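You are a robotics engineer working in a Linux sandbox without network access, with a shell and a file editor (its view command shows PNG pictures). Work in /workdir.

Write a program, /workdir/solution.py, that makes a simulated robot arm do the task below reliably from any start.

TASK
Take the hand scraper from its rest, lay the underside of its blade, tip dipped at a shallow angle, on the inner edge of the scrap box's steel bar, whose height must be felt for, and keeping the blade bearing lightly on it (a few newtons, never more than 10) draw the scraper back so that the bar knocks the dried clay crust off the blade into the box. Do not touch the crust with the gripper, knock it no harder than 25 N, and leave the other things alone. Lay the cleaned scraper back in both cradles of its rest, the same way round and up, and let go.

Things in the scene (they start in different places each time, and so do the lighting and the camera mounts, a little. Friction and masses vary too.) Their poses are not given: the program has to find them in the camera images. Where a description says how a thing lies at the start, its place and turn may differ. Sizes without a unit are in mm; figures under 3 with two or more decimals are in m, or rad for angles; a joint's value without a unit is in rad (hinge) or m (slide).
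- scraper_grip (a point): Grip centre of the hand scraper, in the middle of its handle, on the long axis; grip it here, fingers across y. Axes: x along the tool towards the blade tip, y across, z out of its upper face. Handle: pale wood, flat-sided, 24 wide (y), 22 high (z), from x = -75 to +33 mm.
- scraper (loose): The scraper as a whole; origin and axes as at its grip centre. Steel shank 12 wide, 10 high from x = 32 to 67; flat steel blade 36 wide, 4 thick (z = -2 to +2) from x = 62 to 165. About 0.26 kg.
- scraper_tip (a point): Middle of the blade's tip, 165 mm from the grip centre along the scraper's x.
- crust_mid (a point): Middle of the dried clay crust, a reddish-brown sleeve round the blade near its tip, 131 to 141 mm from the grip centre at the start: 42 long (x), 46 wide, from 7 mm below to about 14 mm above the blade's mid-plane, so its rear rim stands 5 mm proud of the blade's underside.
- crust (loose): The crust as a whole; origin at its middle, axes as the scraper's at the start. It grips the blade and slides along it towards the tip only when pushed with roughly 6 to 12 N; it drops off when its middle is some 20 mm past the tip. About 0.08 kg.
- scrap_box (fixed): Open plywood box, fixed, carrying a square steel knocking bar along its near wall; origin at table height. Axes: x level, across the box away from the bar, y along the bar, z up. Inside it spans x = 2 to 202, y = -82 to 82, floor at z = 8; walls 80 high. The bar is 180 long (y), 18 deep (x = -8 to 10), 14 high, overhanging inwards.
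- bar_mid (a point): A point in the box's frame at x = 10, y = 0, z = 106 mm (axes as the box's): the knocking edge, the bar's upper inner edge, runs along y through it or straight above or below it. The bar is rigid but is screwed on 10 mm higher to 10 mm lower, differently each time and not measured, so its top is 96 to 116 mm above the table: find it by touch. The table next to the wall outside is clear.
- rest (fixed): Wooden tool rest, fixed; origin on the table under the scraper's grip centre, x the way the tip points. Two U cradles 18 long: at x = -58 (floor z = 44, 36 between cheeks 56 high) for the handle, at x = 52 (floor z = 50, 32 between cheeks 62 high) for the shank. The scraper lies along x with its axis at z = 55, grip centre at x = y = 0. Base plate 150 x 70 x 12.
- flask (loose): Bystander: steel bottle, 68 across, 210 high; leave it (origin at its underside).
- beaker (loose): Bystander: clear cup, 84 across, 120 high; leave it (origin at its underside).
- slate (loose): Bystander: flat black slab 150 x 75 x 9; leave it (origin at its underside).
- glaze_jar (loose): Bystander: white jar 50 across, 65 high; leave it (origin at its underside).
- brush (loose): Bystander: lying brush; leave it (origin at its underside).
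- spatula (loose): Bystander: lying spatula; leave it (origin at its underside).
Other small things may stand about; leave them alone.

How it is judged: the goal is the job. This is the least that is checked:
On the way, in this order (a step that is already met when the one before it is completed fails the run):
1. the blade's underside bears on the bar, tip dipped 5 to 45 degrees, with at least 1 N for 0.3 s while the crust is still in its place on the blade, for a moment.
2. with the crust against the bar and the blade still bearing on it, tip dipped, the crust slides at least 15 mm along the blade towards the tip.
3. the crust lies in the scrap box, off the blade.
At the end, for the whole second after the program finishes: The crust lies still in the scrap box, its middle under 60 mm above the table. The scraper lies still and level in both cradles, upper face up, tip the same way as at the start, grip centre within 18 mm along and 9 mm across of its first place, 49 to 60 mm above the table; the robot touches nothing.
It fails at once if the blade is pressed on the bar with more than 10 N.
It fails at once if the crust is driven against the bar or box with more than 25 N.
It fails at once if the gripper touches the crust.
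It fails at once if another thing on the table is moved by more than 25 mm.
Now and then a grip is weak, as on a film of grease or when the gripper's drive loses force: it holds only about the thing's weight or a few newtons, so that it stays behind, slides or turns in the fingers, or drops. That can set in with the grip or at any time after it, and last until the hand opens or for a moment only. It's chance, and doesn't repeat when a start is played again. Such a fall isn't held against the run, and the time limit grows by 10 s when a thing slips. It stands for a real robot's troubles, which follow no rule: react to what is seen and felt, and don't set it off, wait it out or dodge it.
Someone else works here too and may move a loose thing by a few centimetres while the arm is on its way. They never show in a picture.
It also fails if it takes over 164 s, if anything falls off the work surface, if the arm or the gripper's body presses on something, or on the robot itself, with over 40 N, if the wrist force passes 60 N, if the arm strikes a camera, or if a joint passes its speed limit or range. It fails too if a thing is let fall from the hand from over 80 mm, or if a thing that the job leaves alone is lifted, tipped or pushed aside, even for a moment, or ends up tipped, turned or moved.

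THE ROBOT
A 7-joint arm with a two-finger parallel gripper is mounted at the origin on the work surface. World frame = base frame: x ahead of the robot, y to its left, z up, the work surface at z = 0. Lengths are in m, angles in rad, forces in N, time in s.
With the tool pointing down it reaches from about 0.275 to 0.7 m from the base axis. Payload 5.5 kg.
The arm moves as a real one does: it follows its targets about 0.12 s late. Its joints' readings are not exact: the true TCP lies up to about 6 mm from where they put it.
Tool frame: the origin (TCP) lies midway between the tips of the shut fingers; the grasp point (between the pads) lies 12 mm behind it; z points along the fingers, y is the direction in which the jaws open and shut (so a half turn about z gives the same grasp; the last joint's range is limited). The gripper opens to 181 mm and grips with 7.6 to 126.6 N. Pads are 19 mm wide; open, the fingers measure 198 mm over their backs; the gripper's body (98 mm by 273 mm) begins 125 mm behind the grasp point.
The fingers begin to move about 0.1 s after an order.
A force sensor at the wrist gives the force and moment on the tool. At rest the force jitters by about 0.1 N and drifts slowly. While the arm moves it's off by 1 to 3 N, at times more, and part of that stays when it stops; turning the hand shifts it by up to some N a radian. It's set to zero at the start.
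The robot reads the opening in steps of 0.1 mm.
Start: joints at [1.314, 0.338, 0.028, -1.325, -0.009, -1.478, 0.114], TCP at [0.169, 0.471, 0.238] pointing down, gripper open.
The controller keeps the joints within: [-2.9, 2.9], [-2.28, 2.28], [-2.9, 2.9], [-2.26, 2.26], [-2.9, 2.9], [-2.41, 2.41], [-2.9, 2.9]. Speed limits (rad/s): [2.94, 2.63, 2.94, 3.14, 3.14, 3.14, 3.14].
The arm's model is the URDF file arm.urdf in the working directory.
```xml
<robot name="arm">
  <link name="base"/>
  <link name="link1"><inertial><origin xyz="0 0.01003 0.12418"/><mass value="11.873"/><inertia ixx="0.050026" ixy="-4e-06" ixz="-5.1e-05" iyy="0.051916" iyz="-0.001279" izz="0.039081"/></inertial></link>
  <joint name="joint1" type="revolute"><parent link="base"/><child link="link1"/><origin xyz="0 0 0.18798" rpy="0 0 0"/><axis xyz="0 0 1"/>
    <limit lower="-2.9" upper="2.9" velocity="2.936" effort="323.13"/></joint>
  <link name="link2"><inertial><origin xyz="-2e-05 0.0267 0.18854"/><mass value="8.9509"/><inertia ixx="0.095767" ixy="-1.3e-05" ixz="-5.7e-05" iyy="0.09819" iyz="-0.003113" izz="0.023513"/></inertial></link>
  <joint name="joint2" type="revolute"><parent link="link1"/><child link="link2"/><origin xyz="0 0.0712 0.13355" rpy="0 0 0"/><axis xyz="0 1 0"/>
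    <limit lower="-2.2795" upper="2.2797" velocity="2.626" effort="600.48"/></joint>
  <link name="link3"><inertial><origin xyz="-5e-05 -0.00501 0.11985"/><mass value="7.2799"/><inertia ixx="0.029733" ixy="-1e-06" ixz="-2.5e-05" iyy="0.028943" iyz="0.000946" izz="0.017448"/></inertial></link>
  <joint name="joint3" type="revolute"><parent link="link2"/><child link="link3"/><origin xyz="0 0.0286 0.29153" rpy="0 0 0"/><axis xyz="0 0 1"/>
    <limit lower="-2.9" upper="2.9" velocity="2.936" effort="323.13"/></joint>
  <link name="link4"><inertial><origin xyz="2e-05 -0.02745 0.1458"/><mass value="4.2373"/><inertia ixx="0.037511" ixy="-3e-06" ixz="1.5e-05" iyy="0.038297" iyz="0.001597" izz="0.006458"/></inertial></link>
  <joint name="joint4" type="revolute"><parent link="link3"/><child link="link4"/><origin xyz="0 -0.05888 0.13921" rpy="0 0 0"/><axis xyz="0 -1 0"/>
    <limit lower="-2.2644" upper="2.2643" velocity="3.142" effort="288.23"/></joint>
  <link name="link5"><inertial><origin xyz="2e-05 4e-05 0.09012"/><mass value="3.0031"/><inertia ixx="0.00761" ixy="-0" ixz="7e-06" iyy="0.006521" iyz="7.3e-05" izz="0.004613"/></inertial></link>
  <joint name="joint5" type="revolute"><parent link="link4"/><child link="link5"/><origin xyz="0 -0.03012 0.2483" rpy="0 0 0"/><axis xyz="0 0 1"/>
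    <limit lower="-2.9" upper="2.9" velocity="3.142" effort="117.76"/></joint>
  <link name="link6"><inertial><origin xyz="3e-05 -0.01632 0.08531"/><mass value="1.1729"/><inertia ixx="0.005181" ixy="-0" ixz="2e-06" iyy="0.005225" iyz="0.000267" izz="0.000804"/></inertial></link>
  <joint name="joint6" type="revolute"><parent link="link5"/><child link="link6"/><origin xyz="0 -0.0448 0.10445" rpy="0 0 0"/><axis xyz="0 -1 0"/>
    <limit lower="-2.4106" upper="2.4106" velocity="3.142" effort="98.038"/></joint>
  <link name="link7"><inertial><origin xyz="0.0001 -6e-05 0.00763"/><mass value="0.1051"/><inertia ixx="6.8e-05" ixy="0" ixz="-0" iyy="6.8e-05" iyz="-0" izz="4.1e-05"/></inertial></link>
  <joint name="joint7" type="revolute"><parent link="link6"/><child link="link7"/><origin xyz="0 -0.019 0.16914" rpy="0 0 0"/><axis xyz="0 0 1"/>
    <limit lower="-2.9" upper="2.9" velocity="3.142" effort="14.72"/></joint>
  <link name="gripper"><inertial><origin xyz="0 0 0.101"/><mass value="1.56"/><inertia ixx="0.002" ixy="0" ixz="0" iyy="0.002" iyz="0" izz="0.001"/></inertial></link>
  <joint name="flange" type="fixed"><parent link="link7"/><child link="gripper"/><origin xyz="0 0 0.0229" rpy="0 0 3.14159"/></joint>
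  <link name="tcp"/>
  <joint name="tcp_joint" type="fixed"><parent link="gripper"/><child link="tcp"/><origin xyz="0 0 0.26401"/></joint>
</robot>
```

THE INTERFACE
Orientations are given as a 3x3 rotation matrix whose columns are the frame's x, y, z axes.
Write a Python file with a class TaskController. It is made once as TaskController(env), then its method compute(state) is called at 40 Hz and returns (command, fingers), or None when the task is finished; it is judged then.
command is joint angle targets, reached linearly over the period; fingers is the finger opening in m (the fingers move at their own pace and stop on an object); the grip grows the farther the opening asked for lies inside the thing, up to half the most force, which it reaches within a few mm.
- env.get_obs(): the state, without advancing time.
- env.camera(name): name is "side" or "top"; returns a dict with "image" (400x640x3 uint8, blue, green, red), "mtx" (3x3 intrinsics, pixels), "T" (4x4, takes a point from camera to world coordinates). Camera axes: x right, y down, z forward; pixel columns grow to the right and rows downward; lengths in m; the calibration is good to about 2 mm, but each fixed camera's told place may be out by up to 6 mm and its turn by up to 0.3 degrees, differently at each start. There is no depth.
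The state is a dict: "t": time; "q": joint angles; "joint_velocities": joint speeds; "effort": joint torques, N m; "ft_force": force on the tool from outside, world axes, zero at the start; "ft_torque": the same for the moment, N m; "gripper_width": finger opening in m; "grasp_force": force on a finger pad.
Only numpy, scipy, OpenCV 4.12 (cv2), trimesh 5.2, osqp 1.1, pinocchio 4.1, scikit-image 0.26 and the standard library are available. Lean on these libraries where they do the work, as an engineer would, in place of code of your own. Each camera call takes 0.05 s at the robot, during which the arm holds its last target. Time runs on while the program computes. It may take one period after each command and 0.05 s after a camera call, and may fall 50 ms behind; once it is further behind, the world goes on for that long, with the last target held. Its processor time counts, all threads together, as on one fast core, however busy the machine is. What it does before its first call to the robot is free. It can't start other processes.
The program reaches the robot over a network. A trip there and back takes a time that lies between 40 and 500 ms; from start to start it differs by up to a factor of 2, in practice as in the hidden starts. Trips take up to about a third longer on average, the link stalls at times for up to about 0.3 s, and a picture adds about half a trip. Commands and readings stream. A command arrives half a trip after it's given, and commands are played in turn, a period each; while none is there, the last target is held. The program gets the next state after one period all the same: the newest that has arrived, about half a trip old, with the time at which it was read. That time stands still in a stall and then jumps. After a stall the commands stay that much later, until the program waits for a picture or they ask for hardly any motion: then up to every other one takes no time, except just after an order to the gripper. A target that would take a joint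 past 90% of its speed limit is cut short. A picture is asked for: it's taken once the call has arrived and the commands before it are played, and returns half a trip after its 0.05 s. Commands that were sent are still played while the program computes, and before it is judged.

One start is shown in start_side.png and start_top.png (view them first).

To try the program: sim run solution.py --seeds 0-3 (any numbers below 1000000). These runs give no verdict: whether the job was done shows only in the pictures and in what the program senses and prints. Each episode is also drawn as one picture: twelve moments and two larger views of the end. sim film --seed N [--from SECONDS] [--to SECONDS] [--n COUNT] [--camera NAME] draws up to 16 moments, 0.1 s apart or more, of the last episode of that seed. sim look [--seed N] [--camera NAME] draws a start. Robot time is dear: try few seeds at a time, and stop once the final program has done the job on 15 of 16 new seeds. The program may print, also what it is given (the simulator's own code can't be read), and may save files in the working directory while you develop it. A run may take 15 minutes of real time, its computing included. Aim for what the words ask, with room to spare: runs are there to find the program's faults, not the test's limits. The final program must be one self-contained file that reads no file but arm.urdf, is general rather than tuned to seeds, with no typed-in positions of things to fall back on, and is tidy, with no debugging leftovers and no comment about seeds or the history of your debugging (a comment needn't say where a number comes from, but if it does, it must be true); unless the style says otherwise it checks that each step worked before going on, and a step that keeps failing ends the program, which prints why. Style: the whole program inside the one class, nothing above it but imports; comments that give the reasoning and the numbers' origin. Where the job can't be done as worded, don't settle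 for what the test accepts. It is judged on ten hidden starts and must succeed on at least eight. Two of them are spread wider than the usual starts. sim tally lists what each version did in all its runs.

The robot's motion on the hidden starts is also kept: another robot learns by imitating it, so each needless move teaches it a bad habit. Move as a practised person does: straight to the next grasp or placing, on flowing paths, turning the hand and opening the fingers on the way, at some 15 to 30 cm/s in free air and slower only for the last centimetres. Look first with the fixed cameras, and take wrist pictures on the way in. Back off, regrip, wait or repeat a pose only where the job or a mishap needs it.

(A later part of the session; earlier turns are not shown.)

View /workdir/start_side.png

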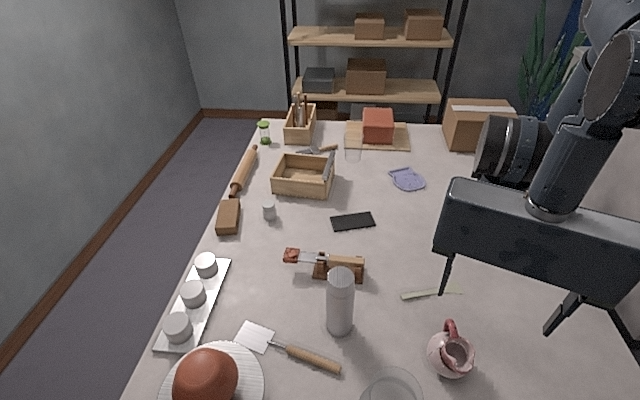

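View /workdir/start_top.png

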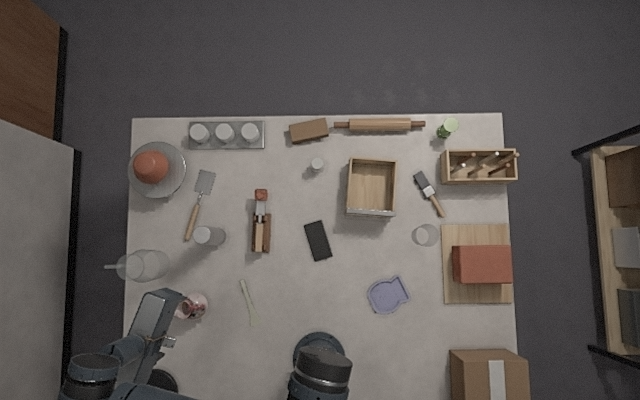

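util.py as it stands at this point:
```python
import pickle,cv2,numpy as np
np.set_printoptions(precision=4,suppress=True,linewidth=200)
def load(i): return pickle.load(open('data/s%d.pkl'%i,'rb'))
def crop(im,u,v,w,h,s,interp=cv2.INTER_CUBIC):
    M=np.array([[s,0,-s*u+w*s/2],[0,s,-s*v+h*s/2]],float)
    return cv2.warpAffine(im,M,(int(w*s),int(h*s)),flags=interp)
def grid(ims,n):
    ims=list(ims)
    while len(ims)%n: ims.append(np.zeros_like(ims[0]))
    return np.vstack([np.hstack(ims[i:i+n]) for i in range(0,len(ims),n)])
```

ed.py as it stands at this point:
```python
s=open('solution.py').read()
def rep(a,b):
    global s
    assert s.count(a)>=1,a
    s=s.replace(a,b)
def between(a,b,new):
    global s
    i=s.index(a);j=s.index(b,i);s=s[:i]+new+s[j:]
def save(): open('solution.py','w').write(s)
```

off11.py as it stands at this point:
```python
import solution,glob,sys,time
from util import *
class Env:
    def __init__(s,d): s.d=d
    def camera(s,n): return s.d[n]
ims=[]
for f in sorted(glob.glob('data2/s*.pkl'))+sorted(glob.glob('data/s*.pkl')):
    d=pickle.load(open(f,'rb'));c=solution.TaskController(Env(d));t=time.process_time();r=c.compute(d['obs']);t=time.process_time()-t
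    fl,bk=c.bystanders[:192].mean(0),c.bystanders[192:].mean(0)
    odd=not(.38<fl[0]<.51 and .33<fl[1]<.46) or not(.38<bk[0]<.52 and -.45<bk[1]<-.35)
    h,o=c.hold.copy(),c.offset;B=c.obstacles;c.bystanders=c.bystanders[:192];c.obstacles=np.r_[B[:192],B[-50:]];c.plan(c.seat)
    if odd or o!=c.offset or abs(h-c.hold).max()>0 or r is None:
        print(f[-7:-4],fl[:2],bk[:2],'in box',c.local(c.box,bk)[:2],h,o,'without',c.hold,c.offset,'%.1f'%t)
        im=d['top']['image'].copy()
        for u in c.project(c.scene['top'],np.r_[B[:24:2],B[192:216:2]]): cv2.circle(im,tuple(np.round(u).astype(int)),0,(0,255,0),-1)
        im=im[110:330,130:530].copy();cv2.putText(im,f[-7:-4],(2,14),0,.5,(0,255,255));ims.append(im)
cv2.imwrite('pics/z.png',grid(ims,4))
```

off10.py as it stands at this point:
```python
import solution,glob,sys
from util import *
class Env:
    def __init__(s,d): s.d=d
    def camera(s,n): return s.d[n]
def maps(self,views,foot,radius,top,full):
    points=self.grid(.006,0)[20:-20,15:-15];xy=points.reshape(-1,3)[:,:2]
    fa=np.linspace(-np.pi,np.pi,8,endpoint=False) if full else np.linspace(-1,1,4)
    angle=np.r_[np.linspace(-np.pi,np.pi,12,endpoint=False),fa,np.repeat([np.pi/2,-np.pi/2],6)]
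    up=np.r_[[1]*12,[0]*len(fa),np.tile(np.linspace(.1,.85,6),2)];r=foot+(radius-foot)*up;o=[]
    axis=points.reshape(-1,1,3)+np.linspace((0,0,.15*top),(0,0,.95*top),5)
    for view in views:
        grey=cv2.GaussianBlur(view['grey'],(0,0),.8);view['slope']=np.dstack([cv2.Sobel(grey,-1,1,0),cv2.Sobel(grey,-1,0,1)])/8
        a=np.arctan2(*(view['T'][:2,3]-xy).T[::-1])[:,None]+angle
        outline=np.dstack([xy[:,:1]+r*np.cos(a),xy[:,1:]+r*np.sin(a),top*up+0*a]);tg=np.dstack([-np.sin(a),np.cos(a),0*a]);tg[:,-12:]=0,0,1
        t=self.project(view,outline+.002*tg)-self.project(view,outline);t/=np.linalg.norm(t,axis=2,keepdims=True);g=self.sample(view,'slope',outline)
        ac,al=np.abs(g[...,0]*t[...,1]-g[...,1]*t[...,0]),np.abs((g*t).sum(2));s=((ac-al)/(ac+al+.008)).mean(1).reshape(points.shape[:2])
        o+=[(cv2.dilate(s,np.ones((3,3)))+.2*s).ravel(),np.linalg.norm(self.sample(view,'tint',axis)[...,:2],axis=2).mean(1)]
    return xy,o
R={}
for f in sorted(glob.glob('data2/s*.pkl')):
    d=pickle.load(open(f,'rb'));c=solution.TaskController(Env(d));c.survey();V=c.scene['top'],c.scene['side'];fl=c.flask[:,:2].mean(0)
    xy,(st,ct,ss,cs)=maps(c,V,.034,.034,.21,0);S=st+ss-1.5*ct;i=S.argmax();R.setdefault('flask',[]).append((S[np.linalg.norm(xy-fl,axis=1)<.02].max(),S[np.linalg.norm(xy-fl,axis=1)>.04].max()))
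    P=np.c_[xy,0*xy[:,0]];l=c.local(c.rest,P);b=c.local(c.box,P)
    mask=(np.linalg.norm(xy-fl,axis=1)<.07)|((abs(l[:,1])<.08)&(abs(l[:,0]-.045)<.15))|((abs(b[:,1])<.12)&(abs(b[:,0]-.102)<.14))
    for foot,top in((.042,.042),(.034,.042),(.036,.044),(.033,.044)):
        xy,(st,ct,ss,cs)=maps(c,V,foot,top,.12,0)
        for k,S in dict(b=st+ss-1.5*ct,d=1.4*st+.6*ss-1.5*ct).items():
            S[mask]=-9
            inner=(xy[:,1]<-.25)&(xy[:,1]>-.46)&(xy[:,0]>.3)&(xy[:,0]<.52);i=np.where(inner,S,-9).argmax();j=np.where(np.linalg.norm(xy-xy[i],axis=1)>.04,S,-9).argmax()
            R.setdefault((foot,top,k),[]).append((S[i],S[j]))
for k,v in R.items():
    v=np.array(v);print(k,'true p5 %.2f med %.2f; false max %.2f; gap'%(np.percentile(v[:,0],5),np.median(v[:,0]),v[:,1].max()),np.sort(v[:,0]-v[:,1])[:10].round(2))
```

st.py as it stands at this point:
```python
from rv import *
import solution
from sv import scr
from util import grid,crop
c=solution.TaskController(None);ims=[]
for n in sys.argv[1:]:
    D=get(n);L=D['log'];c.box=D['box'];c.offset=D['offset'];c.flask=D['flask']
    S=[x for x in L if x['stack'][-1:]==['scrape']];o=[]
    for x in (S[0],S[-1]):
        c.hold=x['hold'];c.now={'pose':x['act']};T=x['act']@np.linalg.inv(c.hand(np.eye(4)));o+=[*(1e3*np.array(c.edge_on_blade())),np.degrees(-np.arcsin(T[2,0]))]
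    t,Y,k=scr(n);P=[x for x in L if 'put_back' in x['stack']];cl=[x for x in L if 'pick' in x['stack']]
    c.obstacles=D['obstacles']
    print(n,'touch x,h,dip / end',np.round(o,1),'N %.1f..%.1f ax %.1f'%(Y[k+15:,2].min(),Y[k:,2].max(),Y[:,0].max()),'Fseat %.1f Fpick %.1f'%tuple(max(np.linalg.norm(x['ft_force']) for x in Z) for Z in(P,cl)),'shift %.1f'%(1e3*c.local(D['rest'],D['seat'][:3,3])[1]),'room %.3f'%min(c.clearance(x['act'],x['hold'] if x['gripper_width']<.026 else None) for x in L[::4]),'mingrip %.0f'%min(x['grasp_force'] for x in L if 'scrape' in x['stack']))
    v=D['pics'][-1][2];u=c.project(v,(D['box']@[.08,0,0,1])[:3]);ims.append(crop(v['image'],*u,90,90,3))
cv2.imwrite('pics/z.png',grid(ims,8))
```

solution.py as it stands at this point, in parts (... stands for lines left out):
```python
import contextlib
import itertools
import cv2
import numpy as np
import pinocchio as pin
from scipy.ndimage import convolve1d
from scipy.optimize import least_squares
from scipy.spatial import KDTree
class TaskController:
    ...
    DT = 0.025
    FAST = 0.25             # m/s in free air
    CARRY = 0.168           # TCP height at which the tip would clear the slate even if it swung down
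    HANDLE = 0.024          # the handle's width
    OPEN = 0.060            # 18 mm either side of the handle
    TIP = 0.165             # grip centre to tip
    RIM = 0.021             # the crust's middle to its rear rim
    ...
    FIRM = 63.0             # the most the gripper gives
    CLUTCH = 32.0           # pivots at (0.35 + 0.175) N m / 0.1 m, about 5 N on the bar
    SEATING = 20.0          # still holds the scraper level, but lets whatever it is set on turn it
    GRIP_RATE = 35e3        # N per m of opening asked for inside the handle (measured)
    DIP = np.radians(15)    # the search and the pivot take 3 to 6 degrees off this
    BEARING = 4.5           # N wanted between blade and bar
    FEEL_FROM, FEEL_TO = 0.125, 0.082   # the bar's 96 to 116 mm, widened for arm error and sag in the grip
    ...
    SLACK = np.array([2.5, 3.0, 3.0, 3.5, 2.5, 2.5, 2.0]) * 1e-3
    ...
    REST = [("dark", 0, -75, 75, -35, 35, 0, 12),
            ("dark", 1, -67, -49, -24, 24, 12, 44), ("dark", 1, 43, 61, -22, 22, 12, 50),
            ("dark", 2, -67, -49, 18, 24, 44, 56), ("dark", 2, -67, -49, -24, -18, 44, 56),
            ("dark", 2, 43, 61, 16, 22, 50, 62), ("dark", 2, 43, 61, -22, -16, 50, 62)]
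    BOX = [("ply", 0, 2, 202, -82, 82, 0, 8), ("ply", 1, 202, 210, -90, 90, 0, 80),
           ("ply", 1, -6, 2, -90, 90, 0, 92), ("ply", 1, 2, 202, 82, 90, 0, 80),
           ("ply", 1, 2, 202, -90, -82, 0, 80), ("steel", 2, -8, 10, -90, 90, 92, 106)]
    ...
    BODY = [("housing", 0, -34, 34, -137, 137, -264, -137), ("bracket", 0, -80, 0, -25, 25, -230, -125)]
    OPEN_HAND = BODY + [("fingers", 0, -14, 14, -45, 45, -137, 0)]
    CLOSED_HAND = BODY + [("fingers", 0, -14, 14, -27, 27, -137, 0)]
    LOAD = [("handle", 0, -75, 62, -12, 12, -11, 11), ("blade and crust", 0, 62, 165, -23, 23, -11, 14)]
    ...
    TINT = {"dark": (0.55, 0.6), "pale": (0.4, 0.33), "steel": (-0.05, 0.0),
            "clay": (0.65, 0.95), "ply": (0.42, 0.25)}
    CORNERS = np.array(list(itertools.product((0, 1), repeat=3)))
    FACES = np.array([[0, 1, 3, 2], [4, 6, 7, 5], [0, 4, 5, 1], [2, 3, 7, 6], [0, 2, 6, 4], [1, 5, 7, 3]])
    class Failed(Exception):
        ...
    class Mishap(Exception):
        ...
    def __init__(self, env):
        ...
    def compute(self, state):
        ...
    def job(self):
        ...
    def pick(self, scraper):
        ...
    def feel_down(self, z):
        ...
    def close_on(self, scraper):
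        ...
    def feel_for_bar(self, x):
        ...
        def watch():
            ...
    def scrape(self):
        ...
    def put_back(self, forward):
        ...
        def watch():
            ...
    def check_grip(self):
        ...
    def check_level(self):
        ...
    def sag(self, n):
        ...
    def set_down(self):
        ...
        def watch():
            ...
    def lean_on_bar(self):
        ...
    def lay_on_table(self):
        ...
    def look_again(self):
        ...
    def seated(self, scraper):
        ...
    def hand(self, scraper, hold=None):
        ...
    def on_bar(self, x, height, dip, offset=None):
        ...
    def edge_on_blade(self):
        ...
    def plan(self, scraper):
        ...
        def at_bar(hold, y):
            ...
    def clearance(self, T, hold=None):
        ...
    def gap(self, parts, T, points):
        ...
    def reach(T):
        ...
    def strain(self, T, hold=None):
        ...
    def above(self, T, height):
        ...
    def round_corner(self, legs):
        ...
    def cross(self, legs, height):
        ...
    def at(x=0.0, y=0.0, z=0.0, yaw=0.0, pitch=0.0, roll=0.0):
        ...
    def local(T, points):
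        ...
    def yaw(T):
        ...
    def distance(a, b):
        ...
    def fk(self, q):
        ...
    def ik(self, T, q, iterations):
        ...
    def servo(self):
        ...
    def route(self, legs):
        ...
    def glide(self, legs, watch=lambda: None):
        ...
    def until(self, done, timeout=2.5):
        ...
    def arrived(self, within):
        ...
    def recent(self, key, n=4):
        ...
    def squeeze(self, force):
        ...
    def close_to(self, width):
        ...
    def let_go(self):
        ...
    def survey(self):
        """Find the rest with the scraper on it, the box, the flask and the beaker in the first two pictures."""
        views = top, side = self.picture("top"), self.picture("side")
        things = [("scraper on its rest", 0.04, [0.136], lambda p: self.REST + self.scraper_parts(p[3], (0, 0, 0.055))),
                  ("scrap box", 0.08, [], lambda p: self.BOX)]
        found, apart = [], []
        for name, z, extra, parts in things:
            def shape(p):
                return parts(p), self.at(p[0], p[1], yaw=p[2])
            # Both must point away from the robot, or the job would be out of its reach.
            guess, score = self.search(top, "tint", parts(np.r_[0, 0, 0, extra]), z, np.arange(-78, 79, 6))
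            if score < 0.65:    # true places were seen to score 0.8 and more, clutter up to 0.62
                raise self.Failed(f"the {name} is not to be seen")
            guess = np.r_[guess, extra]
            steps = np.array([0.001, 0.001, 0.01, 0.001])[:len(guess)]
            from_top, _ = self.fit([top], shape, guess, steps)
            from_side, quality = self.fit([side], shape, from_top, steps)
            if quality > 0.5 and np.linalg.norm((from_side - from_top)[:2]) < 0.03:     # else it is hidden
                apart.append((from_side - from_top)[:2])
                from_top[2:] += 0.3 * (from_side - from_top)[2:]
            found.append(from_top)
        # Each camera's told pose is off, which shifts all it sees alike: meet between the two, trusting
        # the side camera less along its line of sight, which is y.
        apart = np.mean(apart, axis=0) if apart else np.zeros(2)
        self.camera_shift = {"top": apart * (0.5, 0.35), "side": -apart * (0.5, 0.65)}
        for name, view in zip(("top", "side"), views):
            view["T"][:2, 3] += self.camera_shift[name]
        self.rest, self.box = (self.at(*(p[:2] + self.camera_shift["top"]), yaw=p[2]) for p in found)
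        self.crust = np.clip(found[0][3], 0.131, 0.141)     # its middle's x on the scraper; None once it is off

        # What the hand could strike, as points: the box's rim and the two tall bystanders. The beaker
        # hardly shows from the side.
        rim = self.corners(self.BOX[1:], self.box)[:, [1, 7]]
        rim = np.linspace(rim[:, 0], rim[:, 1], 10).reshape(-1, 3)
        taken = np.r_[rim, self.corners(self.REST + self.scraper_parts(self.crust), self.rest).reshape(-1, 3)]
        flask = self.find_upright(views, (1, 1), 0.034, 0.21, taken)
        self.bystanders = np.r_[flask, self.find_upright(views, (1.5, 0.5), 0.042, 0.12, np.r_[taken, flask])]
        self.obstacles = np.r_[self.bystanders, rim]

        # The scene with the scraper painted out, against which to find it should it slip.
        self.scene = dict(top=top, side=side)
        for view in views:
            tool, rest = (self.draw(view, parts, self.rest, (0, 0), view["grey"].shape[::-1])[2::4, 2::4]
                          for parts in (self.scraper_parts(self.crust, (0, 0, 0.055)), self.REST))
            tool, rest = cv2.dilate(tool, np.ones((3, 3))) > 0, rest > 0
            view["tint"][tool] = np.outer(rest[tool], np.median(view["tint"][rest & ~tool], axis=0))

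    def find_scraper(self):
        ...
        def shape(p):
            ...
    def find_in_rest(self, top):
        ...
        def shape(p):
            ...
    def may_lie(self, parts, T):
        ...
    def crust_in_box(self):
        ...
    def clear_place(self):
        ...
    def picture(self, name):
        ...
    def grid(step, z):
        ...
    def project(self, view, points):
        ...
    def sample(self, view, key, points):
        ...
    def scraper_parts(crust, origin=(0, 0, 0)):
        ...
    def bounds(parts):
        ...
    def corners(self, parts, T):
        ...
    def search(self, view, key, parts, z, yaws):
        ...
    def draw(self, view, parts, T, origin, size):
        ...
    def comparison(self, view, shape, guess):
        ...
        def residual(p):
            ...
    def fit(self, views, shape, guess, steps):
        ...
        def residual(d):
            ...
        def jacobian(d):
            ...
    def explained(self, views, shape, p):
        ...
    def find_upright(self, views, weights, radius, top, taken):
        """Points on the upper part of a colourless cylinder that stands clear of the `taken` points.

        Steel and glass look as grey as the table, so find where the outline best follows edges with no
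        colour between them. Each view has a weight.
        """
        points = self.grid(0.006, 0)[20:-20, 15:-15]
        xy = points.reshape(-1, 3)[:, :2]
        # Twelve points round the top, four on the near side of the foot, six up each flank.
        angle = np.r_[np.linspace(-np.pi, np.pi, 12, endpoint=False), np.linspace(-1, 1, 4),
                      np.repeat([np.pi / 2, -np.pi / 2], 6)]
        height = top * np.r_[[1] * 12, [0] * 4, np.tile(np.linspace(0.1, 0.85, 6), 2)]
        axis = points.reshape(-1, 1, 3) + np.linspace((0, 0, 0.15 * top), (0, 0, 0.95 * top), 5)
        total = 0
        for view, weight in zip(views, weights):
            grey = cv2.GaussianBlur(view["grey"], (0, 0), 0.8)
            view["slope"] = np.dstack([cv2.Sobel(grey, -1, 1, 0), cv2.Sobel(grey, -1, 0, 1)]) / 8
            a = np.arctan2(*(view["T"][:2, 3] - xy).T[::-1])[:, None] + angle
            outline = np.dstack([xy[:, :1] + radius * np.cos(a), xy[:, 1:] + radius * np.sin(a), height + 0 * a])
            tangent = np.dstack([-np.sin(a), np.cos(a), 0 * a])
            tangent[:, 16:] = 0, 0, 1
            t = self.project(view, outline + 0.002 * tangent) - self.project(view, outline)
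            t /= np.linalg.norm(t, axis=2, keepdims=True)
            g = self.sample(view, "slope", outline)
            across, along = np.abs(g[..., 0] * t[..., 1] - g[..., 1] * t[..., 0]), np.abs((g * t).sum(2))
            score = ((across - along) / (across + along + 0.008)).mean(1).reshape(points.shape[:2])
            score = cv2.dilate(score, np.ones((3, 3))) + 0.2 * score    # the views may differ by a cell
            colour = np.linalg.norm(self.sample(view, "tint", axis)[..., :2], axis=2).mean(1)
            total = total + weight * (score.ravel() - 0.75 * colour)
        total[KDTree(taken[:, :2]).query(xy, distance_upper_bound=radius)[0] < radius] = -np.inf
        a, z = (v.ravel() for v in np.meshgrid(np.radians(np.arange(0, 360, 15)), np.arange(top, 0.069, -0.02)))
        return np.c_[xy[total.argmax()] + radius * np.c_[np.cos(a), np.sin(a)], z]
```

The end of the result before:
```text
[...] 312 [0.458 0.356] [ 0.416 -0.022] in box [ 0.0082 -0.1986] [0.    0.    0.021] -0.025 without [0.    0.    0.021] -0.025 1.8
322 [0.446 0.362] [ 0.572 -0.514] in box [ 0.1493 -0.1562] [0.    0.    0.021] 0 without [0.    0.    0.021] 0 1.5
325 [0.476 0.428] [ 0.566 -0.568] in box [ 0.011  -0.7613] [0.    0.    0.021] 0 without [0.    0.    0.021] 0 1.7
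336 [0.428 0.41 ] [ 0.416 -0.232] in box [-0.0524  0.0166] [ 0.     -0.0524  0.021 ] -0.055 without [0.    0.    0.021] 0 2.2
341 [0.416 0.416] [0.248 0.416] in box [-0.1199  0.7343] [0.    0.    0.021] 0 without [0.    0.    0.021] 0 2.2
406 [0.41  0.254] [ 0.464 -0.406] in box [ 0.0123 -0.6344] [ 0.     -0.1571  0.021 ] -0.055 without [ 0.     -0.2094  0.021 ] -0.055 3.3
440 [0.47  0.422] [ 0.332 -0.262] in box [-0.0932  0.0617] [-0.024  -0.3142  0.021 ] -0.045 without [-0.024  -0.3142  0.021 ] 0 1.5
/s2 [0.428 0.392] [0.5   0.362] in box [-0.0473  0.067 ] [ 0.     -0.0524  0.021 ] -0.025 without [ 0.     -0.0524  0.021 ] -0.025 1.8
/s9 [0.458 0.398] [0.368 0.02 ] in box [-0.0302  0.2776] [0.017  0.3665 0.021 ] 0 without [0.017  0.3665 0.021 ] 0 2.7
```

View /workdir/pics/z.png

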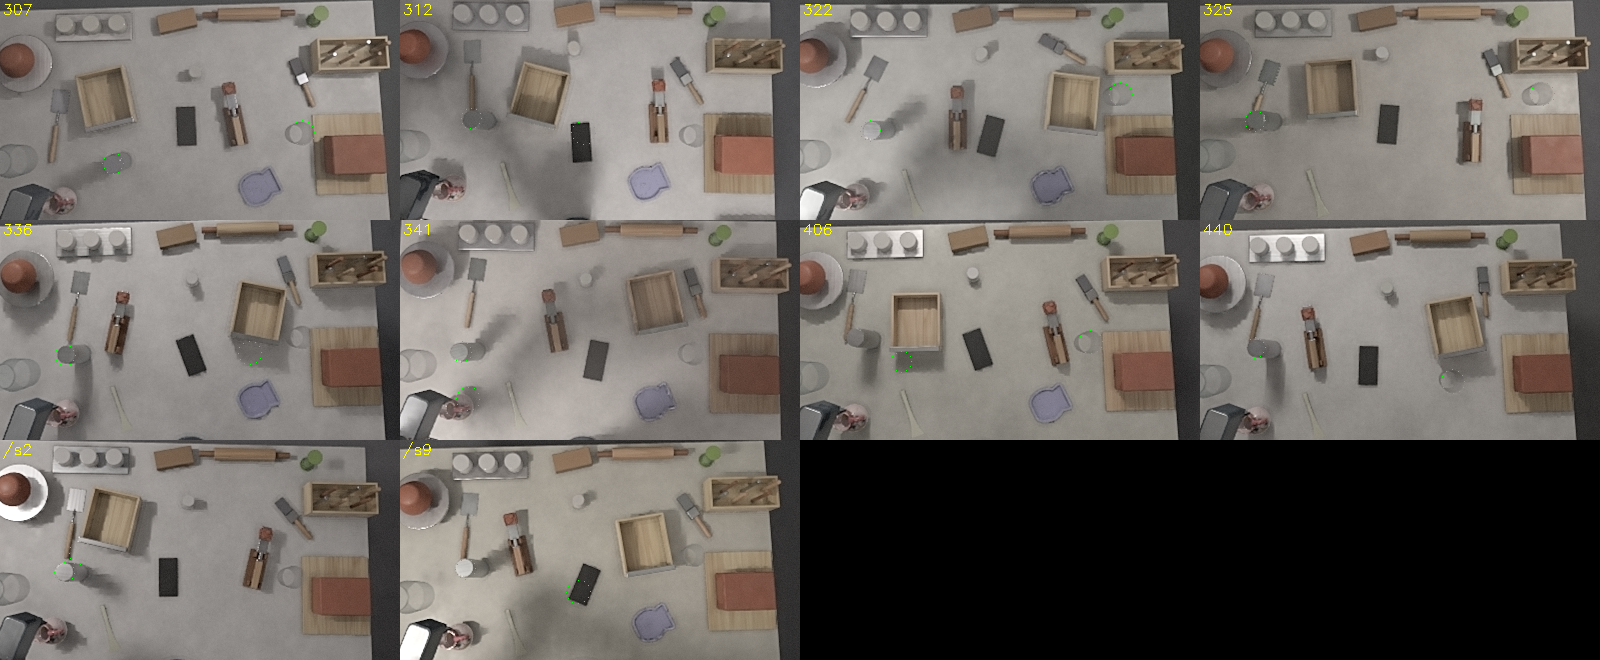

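```bash
cd /workdir && cat > off12.py <<'EOF'
import solution,v7,glob,sys,os,itertools
from util import *
from multiprocessing import Pool
from scipy.spatial import KDTree
cv2.setNumThreads(1)
class Env:
    def __init__(s,d): s.d=d
    def camera(s,n): return s.d[n]
def maps(self,views,radius,top,dog,n):
    points=self.grid(.006,0)[20:-20,15:-15];xy=points.reshape(-1,3)[:,:2]
    angle=np.r_[np.linspace(-np.pi,np.pi,12*n,endpoint=False),np.linspace(-1,1,4*n),np.repeat([np.pi/2,-np.pi/2],6*n)]
    up=np.r_[[1]*12*n,[0]*4*n,np.tile(np.linspace(.1,.85,6*n),2)];r=radius;o=[]
    axis=points.reshape(-1,1,3)+np.linspace((0,0,.15*top),(0,0,.95*top),5)
    for view in views:
        grey=cv2.GaussianBlur(view['grey'],(0,0),.8)
        if dog: grey=grey-cv2.GaussianBlur(view['grey'],(0,0),dog)
        view['slope']=np.dstack([cv2.Sobel(grey,-1,1,0),cv2.Sobel(grey,-1,0,1)])/8
        a=np.arctan2(*(view['T'][:2,3]-xy).T[::-1])[:,None]+angle
        outline=np.dstack([xy[:,:1]+r*np.cos(a),xy[:,1:]+r*np.sin(a),top*up+0*a]);tg=np.dstack([-np.sin(a),np.cos(a),0*a]);tg[:,-12*n:]=0,0,1
        t=self.project(view,outline+.002*tg)-self.project(view,outline);t/=np.linalg.norm(t,axis=2,keepdims=True);g=self.sample(view,'slope',outline)
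        o.append((g[...,0]*t[...,1]-g[...,1]*t[...,0],np.abs((g*t).sum(2)),np.linalg.norm(self.sample(view,'tint',axis)[...,:2],axis=2).mean(1)))
    return xy,points.shape[:2],o
def one(f):
    d=pickle.load(open(f,'rb'));c=v7.TaskController(Env(d));c.survey();V=c.scene['top'],c.scene['side'];fl=c.flask[:,:2].mean(0);R={}
    for what,(r,h) in dict(flask=(.034,.21),beaker=(.042,.12)).items():
      for dog in(0,3):
        xy,sh,o=maps(c,V,r,h,dog,1)
        for fl0,pw,sg in itertools.product((.008,),(1,2),(0,1,2)):
            S=0
            for k,((sa,al,col),w) in enumerate(zip(o,(1,1) if what=='flask' else (1.5,.5))):
                ac=abs(sa);e=(ac**pw-al**pw)/(ac**pw+al**pw+fl0**pw);s=e.mean(1)
                if sg==1: # weakest part counts too
                    parts=np.c_[e[:,:6].mean(1),e[:,6:12].mean(1),e[:,12:16].mean(1),e[:,16:22].mean(1),e[:,22:].mean(1)];s=s-.5*parts.std(1)
                if sg==2: # edges keep their sign along each part
                    u=np.sign(sa)*np.maximum(e,0);s=.5*s+.5*(abs(u[:,:12].sum(1))+abs(u[:,12:16].sum(1))+abs(u[:,16:22].sum(1))+abs(u[:,22:].sum(1)))/28
                s=s.reshape(sh);S=S+w*((cv2.dilate(s,np.ones((3,3)))+.2*s).ravel()-.75*col)
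            S[KDTree(c.obstacles[192:,:2]).query(xy)[0]<r]=-9
            if what=='flask': true=np.linalg.norm(xy-fl,axis=1)<.015
            else:
                S[np.linalg.norm(xy-fl,axis=1)<.075]=-9;sp={'322':(.572,-.514),'325':(.566,-.568),'440':(.332,-.262)}.get(f[-7:-4])
                true=np.linalg.norm(xy-sp,axis=1)<.015 if sp else (xy[:,1]<-.36)&(xy[:,1]>-.45)&(xy[:,0]>.38)&(xy[:,0]<.51)
            i=np.where(true,S,-9).argmax();R[what,dog,fl0,pw,sg]=(S[i],S[np.linalg.norm(xy-xy[i],axis=1)>.04].max())
    return R
F=sorted(glob.glob('data2/s*.pkl'))+sorted(glob.glob('data/s*.pkl'))
with Pool(os.cpu_count()) as p: A=p.map(one,F)
for k in A[0]:
    v=np.array([a[k] for a in A]);g=v[:,0]-v[:,1];print(k,'true p5 %.2f med %.2f; false max %.2f; gap'%(np.percentile(v[:,0],5),np.median(v[:,0]),v[:,1].max()),np.sort(g)[:8].round(2),[F[i][-7:-4] for i in np.argsort(g)[:3]])
EOF
time OMP_NUM_THREADS=1 python off12.py
```

```text
('flask', 0, 0.008, 1, 0) true p5 0.92 med 1.10; false max 0.93; gap [-0.    0.19  0.23  0.25  0.25  0.27  0.28  0.31] ['406', '312', '435']
('flask', 0, 0.008, 1, 1) true p5 0.70 med 0.88; false max 0.67; gap [-0.01  0.2   0.23  0.23  0.23  0.26  0.26  0.26] ['406', '314', '312']
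('flask', 0, 0.008, 1, 2) true p5 0.84 med 1.03; false max 0.90; gap [-0.07  0.07  0.12  0.14  0.18  0.2   0.22  0.22] ['406', '435', '312']
('flask', 0, 0.008, 2, 0) true p5 1.33 med 1.52; false max 1.26; gap [0.08 0.29 0.29 0.3  0.32 0.32 0.34 0.38] ['406', '312', '/s2']
('flask', 0, 0.008, 2, 1) true p5 1.04 med 1.26; false max 0.93; gap [0.11 0.23 0.25 0.3  0.33 0.35 0.35 0.36] ['406', '312', '422']
('flask', 0, 0.008, 2, 2) true p5 1.16 med 1.40; false max 1.28; gap [-0.09  0.06  0.15  0.18  0.19  0.22  0.22  0.23] ['406', '435', '304']
('flask', 3, 0.008, 1, 0) true p5 0.92 med 1.08; false max 0.81; gap [0.22 0.28 0.3  0.3  0.31 0.32 0.32 0.32] ['312', '428', '345']
('flask', 3, 0.008, 1, 1) true p5 0.73 med 0.89; false max 0.56; gap [0.17 0.19 0.29 0.3  0.3  0.31 0.31 0.32] ['312', '345', '321']
('flask', 3, 0.008, 1, 2) true p5 0.79 med 0.95; false max 0.76; gap [0.02 0.13 0.19 0.2  0.21 0.21 0.22 0.23] ['312', '314', '327']
('flask', 3, 0.008, 2, 0) true p5 1.34 med 1.52; false max 1.12; gap [0.29 0.34 0.41 0.43 0.44 0.45 0.45 0.47] ['345', '312', '321']
('flask', 3, 0.008, 2, 1) true p5 1.09 med 1.29; false max 0.86; gap [0.22 0.33 0.37 0.38 0.39 0.4  0.46 0.46] ['345', '312', '422']
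('flask', 3, 0.008, 2, 2) true p5 1.12 med 1.33; false max 1.02; gap [0.08 0.21 0.21 0.22 0.26 0.3  0.31 0.34] ['312', '314', '321']
('beaker', 0, 0.008, 1, 0) true p5 0.84 med 1.10; false max 1.03; gap [-0.16 -0.12 -0.07 -0.03 -0.03  0.01  0.02  0.03] ['/s9', '312', '/s2']
('beaker', 0, 0.008, 1, 1) true p5 0.65 med 0.95; false max 0.83; gap [-0.15 -0.09 -0.07 -0.07 -0.02  0.02  0.03  0.05] ['/s9', '336', '341']
('beaker', 0, 0.008, 1, 2) true p5 0.72 med 0.95; false max 1.02; gap [-0.22 -0.21 -0.15 -0.14 -0.12 -0.11 -0.11 -0.1 ] ['/s9', '341', '312']
('beaker', 0, 0.008, 2, 0) true p5 1.26 med 1.58; false max 1.44; gap [-0.18 -0.07 -0.05 -0.03 -0.    0.04  0.04  0.07] ['/s9', '341', '/s2']
('beaker', 0, 0.008, 2, 1) true p5 0.97 med 1.37; false max 1.19; gap [-0.28 -0.11 -0.09 -0.06  0.01  0.01  0.02  0.04] ['/s9', '341', '336']
('beaker', 0, 0.008, 2, 2) true p5 1.08 med 1.37; false max 1.45; gap [-0.31 -0.26 -0.19 -0.18 -0.15 -0.15 -0.14 -0.11] ['341', '/s9', '/s3']
('beaker', 3, 0.008, 1, 0) true p5 0.79 med 1.02; false max 0.95; gap [-0.26 -0.03  0.02  0.03  0.07  0.11  0.11  0.15] ['/s2', '432', '435']
('beaker', 3, 0.008, 1, 1) true p5 0.62 med 0.87; false max 0.67; gap [-0.16  0.    0.06  0.07  0.08  0.08  0.08  0.09] ['/s2', '/s9', '432']
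('beaker', 3, 0.008, 1, 2) true p5 0.71 med 0.90; false max 0.91; gap [-0.27 -0.09 -0.06 -0.02  0.03  0.05  0.05  0.05] ['/s2', '308', '432']
('beaker', 3, 0.008, 2, 0) true p5 1.17 med 1.46; false max 1.27; gap [-0.17  0.01  0.01  0.05  0.12  0.12  0.16  0.16] ['/s2', '432', '308']
('beaker', 3, 0.008, 2, 1) true p5 0.90 med 1.25; false max 0.91; gap [-0.07 -0.    0.01  0.05  0.06  0.12  0.13  0.14] ['/s2', '/s9', '336']
('beaker', 3, 0.008, 2, 2) true p5 1.05 med 1.30; false max 1.22; gap [-0.19 -0.11 -0.04  0.01  0.05  0.07  0.08  0.11] ['/s2', '308', '432']

real	1m34.114s
user	5m37.262s
sys	0m10.553s
```

```bash
cd /workdir && cat > e14.py <<'EOF'
from ed import *
rep('''            grey = cv2.GaussianBlur(view["grey"], (0, 0), 0.8)
''','''            # The band-pass takes out the soft edges of shadows.
            grey = cv2.GaussianBlur(view["grey"], (0, 0), 0.8) - cv2.GaussianBlur(view["grey"], (0, 0), 3)
''')
rep('''np.abs(g[..., 0] * t[..., 1] - g[..., 1] * t[..., 0]), np.abs((g * t).sum(2))''','''(g[..., 0] * t[..., 1] - g[..., 1] * t[..., 0]) ** 2, (g * t).sum(2) ** 2''')
rep("along + 0.008)","along + 0.008 ** 2)")
rep('''        taken = np.r_[rim, self.corners(self.REST + self.scraper_parts(self.crust), self.rest).reshape(-1, 3)]
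''','''        taken = np.r_[rim, self.corners(self.REST + self.scraper_parts(self.crust), self.rest).reshape(-1, 3)]
''')
save()
EOF
python e14.py; python off11.py; sed -n '/def find_upright/,$p' solution.py; sed -n '/def survey/,/def find_scraper/p' solution.py; awk 'length>122{print FNR": "length}' solution.py; python -m pyflakes solution.py 2>&1 | head
```

```text
307 [0.35  0.254] [ 0.434 -0.4  ] in box [-0.1858 -0.6675] [ 0.017  -0.0524  0.021 ] 0.055 without [ 0.017  -0.0524  0.021 ] 0.055 3.1
322 [0.446 0.362] [ 0.572 -0.514] in box [ 0.1493 -0.1562] [0.    0.    0.021] 0 without [0.    0.    0.021] 0 1.6
325 [0.476 0.428] [ 0.566 -0.562] in box [ 0.0114 -0.7554] [0.    0.    0.021] 0 without [0.    0.    0.021] 0 1.8
341 [0.416 0.422] [ 0.422 -0.382] in box [-0.1075 -0.0824] [0.    0.    0.021] 0.025 without [0.    0.    0.021] 0 1.6
406 [0.494 0.404] [ 0.464 -0.406] in box [ 0.0123 -0.6344] [0.017  0.1047 0.021 ] 0 without [0.    0.    0.021] 0 1.6
408 [0.47 0.41] [ 0.464 -0.406] in box [ 0.0837 -0.5275] [ 0.     -0.0524  0.021 ] 0 without [0.    0.    0.021] 0 2.5
440 [0.47 0.41] [ 0.332 -0.268] in box [-0.0942  0.0558] [-0.024  -0.3142  0.021 ] -0.045 without [-0.024  -0.3142  0.021 ] 0 2.1
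/s2 [0.428 0.38 ] [0.506 0.368] in box [-0.0427  0.0741] [ 0.     -0.0524  0.021 ] -0.025 without [ 0.     -0.0524  0.021 ] -0.025 2.4
    def find_upright(self, views, weights, radius, top, taken):
        """Points on the upper part of a colourless cylinder that stands clear of the `taken` points.

        Steel and glass look as grey as the table, so find where the outline best follows edges with no
        colour between them. Each view has a weight.
        """
        points = self.grid(0.006, 0)[20:-20, 15:-15]
        xy = points.reshape(-1, 3)[:, :2]
        # Twelve points round the top, four on the near side of the foot, six up each flank.
        angle = np.r_[np.linspace(-np.pi, np.pi, 12, endpoint=False), np.linspace(-1, 1, 4),
                      np.repeat([np.pi / 2, -np.pi / 2], 6)]
        height = top * np.r_[[1] * 12, [0] * 4, np.tile(np.linspace(0.1, 0.85, 6), 2)]
        axis = points.reshape(-1, 1, 3) + np.linspace((0, 0, 0.15 * top), (0, 0, 0.95 * top), 5)
        total = 0
        for view, weight in zip(views, weights):
            # The band-pass takes out the soft edges of shadows.
            grey = cv2.GaussianBlur(view["grey"], (0, 0), 0.8) - cv2.GaussianBlur(view["grey"], (0, 0), 3)
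            view["slope"] = np.dstack([cv2.Sobel(grey, -1, 1, 0), cv2.Sobel(grey, -1, 0, 1)]) / 8
            a = np.arctan2(*(view["T"][:2, 3] - xy).T[::-1])[:, None] + angle
            outline = np.dstack([xy[:, :1] + radius * np.cos(a), xy[:, 1:] + radius * np.sin(a), height + 0 * a])
            tangent = np.dstack([-np.sin(a), np.cos(a), 0 * a])
            tangent[:, 16:] = 0, 0, 1
            t = self.project(view, outline + 0.002 * tangent) - self.project(view, outline)
            t /= np.linalg.norm(t, axis=2, keepdims=True)
            g = self.sample(view, "slope", outline)
            across, along = (g[..., 0] * t[..., 1] - g[..., 1] * t[..., 0]) ** 2, (g * t).sum(2) ** 2
            score = ((across - along) / (across + along + 0.008 ** 2)).mean(1).reshape(points.shape[:2])
            score = cv2.dilate(score, np.ones((3, 3))) + 0.2 * score    # the views may differ by a cell
            colour = np.linalg.norm(self.sample(view, "tint", axis)[..., :2], axis=2).mean(1)
            total = total + weight * (score.ravel() - 0.75 * colour)
        total[KDTree(taken[:, :2]).query(xy, distance_upper_bound=radius)[0] < radius] = -np.inf
        a, z = (v.ravel() for v in np.meshgrid(np.radians(np.arange(0, 360, 15)), np.arange(top, 0.069, -0.02)))
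        return np.c_[xy[total.argmax()] + radius * np.c_[np.cos(a), np.sin(a)], z]
    def survey(self):
        """Find the rest with the scraper on it, the box, the flask and the beaker in the first two pictures."""
        views = top, side = self.picture("top"), self.picture("side")
        things = [("scraper on its rest", 0.04, [0.136], lambda p: self.REST + self.scraper_parts(p[3], (0, 0, 0.055))),
                  ("scrap box", 0.08, [], lambda p: self.BOX)]
        found, apart = [], []
        for name, z, extra, parts in things:
            def shape(p):
                return parts(p), self.at(p[0], p[1], yaw=p[2])
            # Both must point away from the robot, or the job would be out of its reach.
            guess, score = self.search(top, "tint", parts(np.r_[0, 0, 0, extra]), z, np.arange(-78, 79, 6))
            if score < 0.65:    # true places were seen to score 0.8 and more, clutter up to 0.62
                raise self.Failed(f"the {name} is not to be seen")
            guess = np.r_[guess, extra]
            steps = np.array([0.001, 0.001, 0.01, 0.001])[:len(guess)]
            from_top, _ = self.fit([top], shape, guess, steps)
            from_side, quality = self.fit([side], shape, from_top, steps)
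            if quality > 0.5 and np.linalg.norm((from_side - from_top)[:2]) < 0.03:     # else it is hidden
                apart.append((from_side - from_top)[:2])
                from_top[2:] += 0.3 * (from_side - from_top)[2:]
            found.append(from_top)
        # Each camera's told pose is off, which shifts all it sees alike: meet between the two, trusting
        # the side camera less along its line of sight, which is y.
        apart = np.mean(apart, axis=0) if apart else np.zeros(2)
        self.camera_shift = {"top": apart * (0.5, 0.35), "side": -apart * (0.5, 0.65)}
        for name, view in zip(("top", "side"), views):
            view["T"][:2, 3] += self.camera_shift[name]
        self.rest, self.box = (self.at(*(p[:2] + self.camera_shift["top"]), yaw=p[2]) for p in found)
        self.crust = np.clip(found[0][3], 0.131, 0.141)     # its middle's x on the scraper; None once it is off

        # What the hand could strike, as points: the box's rim and the two tall bystanders. The beaker
        # hardly shows from the side.
        rim = self.corners(self.BOX[1:], self.box)[:, [1, 7]]
        rim = np.linspace(rim[:, 0], rim[:, 1], 10).reshape(-1, 3)
        taken = np.r_[rim, self.corners(self.REST + self.scraper_parts(self.crust), self.rest).reshape(-1, 3)]
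        flask = self.find_upright(views, (1, 1), 0.034, 0.21, taken)
        self.bystanders = np.r_[flask, self.find_upright(views, (1.5, 0.5), 0.042, 0.12, np.r_[taken, flask])]
        self.obstacles = np.r_[self.bystanders, rim]

        # The scene with the scraper painted out, against which to find it should it slip.
        self.scene = dict(top=top, side=side)
        for view in views:
            tool, rest = (self.draw(view, parts, self.rest, (0, 0), view["grey"].shape[::-1])[2::4, 2::4]
                          for parts in (self.scraper_parts(self.crust, (0, 0, 0.055)), self.REST))
            tool, rest = cv2.dilate(tool, np.ones((3, 3))) > 0, rest > 0
            view["tint"][tool] = np.outer(rest[tool], np.median(view["tint"][rest & ~tool], axis=0))

    def find_scraper(self):
```

```bash
cd /workdir && cat > e15.py <<'EOF'
from ed import *
import ed
i=ed.s.index("        points = self.grid(0.006, 0)[20:-20, 15:-15]")
ed.s=ed.s[:i]+'''        coarse = self.grid(0.006, 0)[20:-20, 15:-15]
        axis = coarse.reshape(-1, 1, 3) + np.linspace((0, 0, 0.15 * top), (0, 0, 0.95 * top), 5)
        total = 0
        for view, weight in zip(views, weights):
            score = self.outline_score(view, axis[:, 0, :2], radius, top).reshape(coarse.shape[:2])
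            score = cv2.dilate(score, np.ones((3, 3))) + 0.2 * score    # the views may differ by a cell
            colour = np.linalg.norm(self.sample(view, "tint", axis)[..., :2], axis=2).mean(1)
            total = total + weight * (score.ravel() - 0.75 * colour)
        total[KDTree(taken[:, :2]).query(axis[:, 0, :2])[0] < radius] = -np.inf
        # The peak is flat-topped, so take its centroid on a finer grid.
        fine = axis[total.argmax(), 0, :2] + 0.0015 * np.mgrid[-10:11, -10:11].reshape(2, -1).T
        total = sum(weight * self.outline_score(view, fine, radius, top) for view, weight in zip(views, weights))
        place = np.average(fine, axis=0, weights=np.exp(total / 0.1))
        a, z = (v.ravel() for v in np.meshgrid(np.radians(np.arange(0, 360, 15)), np.arange(top, 0.069, -0.02)))
        return np.c_[place + radius * np.c_[np.cos(a), np.sin(a)], z]

    def outline_score(self, view, xy, radius, top):
        """For a cylinder at each of the places xy: 1 if its whole outline runs along edges, 0 by chance."""
        # The band-pass takes out the soft edges of shadows.
        grey = cv2.GaussianBlur(view["grey"], (0, 0), 0.8) - cv2.GaussianBlur(view["grey"], (0, 0), 3)
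        view["slope"] = np.dstack([cv2.Sobel(grey, -1, 1, 0), cv2.Sobel(grey, -1, 0, 1)]) / 8
        # Twelve points round the top, four on the near side of the foot, six up each flank.
        angle = np.r_[np.linspace(-np.pi, np.pi, 12, endpoint=False), np.linspace(-1, 1, 4),
                      np.repeat([np.pi / 2, -np.pi / 2], 6)]
        height = top * np.r_[[1] * 12, [0] * 4, np.tile(np.linspace(0.1, 0.85, 6), 2)]
        a = np.arctan2(*(view["T"][:2, 3] - xy).T[::-1])[:, None] + angle
        outline = np.dstack([xy[:, :1] + radius * np.cos(a), xy[:, 1:] + radius * np.sin(a), height + 0 * a])
        tangent = np.dstack([-np.sin(a), np.cos(a), 0 * a])
        tangent[:, 16:] = 0, 0, 1
        t = self.project(view, outline + 0.002 * tangent) - self.project(view, outline)
        t /= np.linalg.norm(t, axis=2, keepdims=True)
        g = self.sample(view, "slope", outline)
        across, along = (g[..., 0] * t[..., 1] - g[..., 1] * t[..., 0]) ** 2, (g * t).sum(2) ** 2
        return ((across - along) / (across + along + 0.008 ** 2)).mean(1)
'''
ed.save()
EOF
python e15.py; cat > off13.py <<'EOF'
import solution,glob,sys,time
from util import *
class Env:
    def __init__(s,d): s.d=d
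    def camera(s,n): return s.d[n]
ims=[];E=[]
for f in sorted(glob.glob('data2/s*.pkl'))[::2]:
    d=pickle.load(open(f,'rb'));c=solution.TaskController(Env(d));t=time.process_time();c.survey();t=time.process_time()-t;fl=c.bystanders[:192].mean(0)[:2]
    g=fl+.001*np.mgrid[-15:16,-15:16].reshape(2,-1).T;E.append(np.r_[np.ravel([np.average(g,axis=0,weights=np.exp(c.outline_score(v,g,.034,.21)/.04))-fl for v in c.scene.values()])*1e3,t])
    if len(ims)<30:
      for v in c.scene.values():
        u=c.project(v,np.r_[fl,.12]);im=crop(v['image'],*u,60,100,3)
        for p in c.project(v,np.r_[c.bystanders[:24:2],c.bystanders[:24:2]*[1,1,0]]): cv2.circle(im,tuple(((p-u)*3+(90,150)).astype(int)),1,(0,255,0),-1)
        ims.append(im)
E=np.array(E);print(E.mean(0),E.std(0),abs(E).max(0));cv2.imwrite('pics/z.png',grid(ims,10))
EOF
python off13.py
```

View /workdir/pics/z.png

```text
[-0.0602  0.0473  0.0489 -0.1533  2.0489] [1.1774 2.563  1.1621 2.5155 0.3292] [4.34   8.4347 4.2756 7.4566 2.7873]
```

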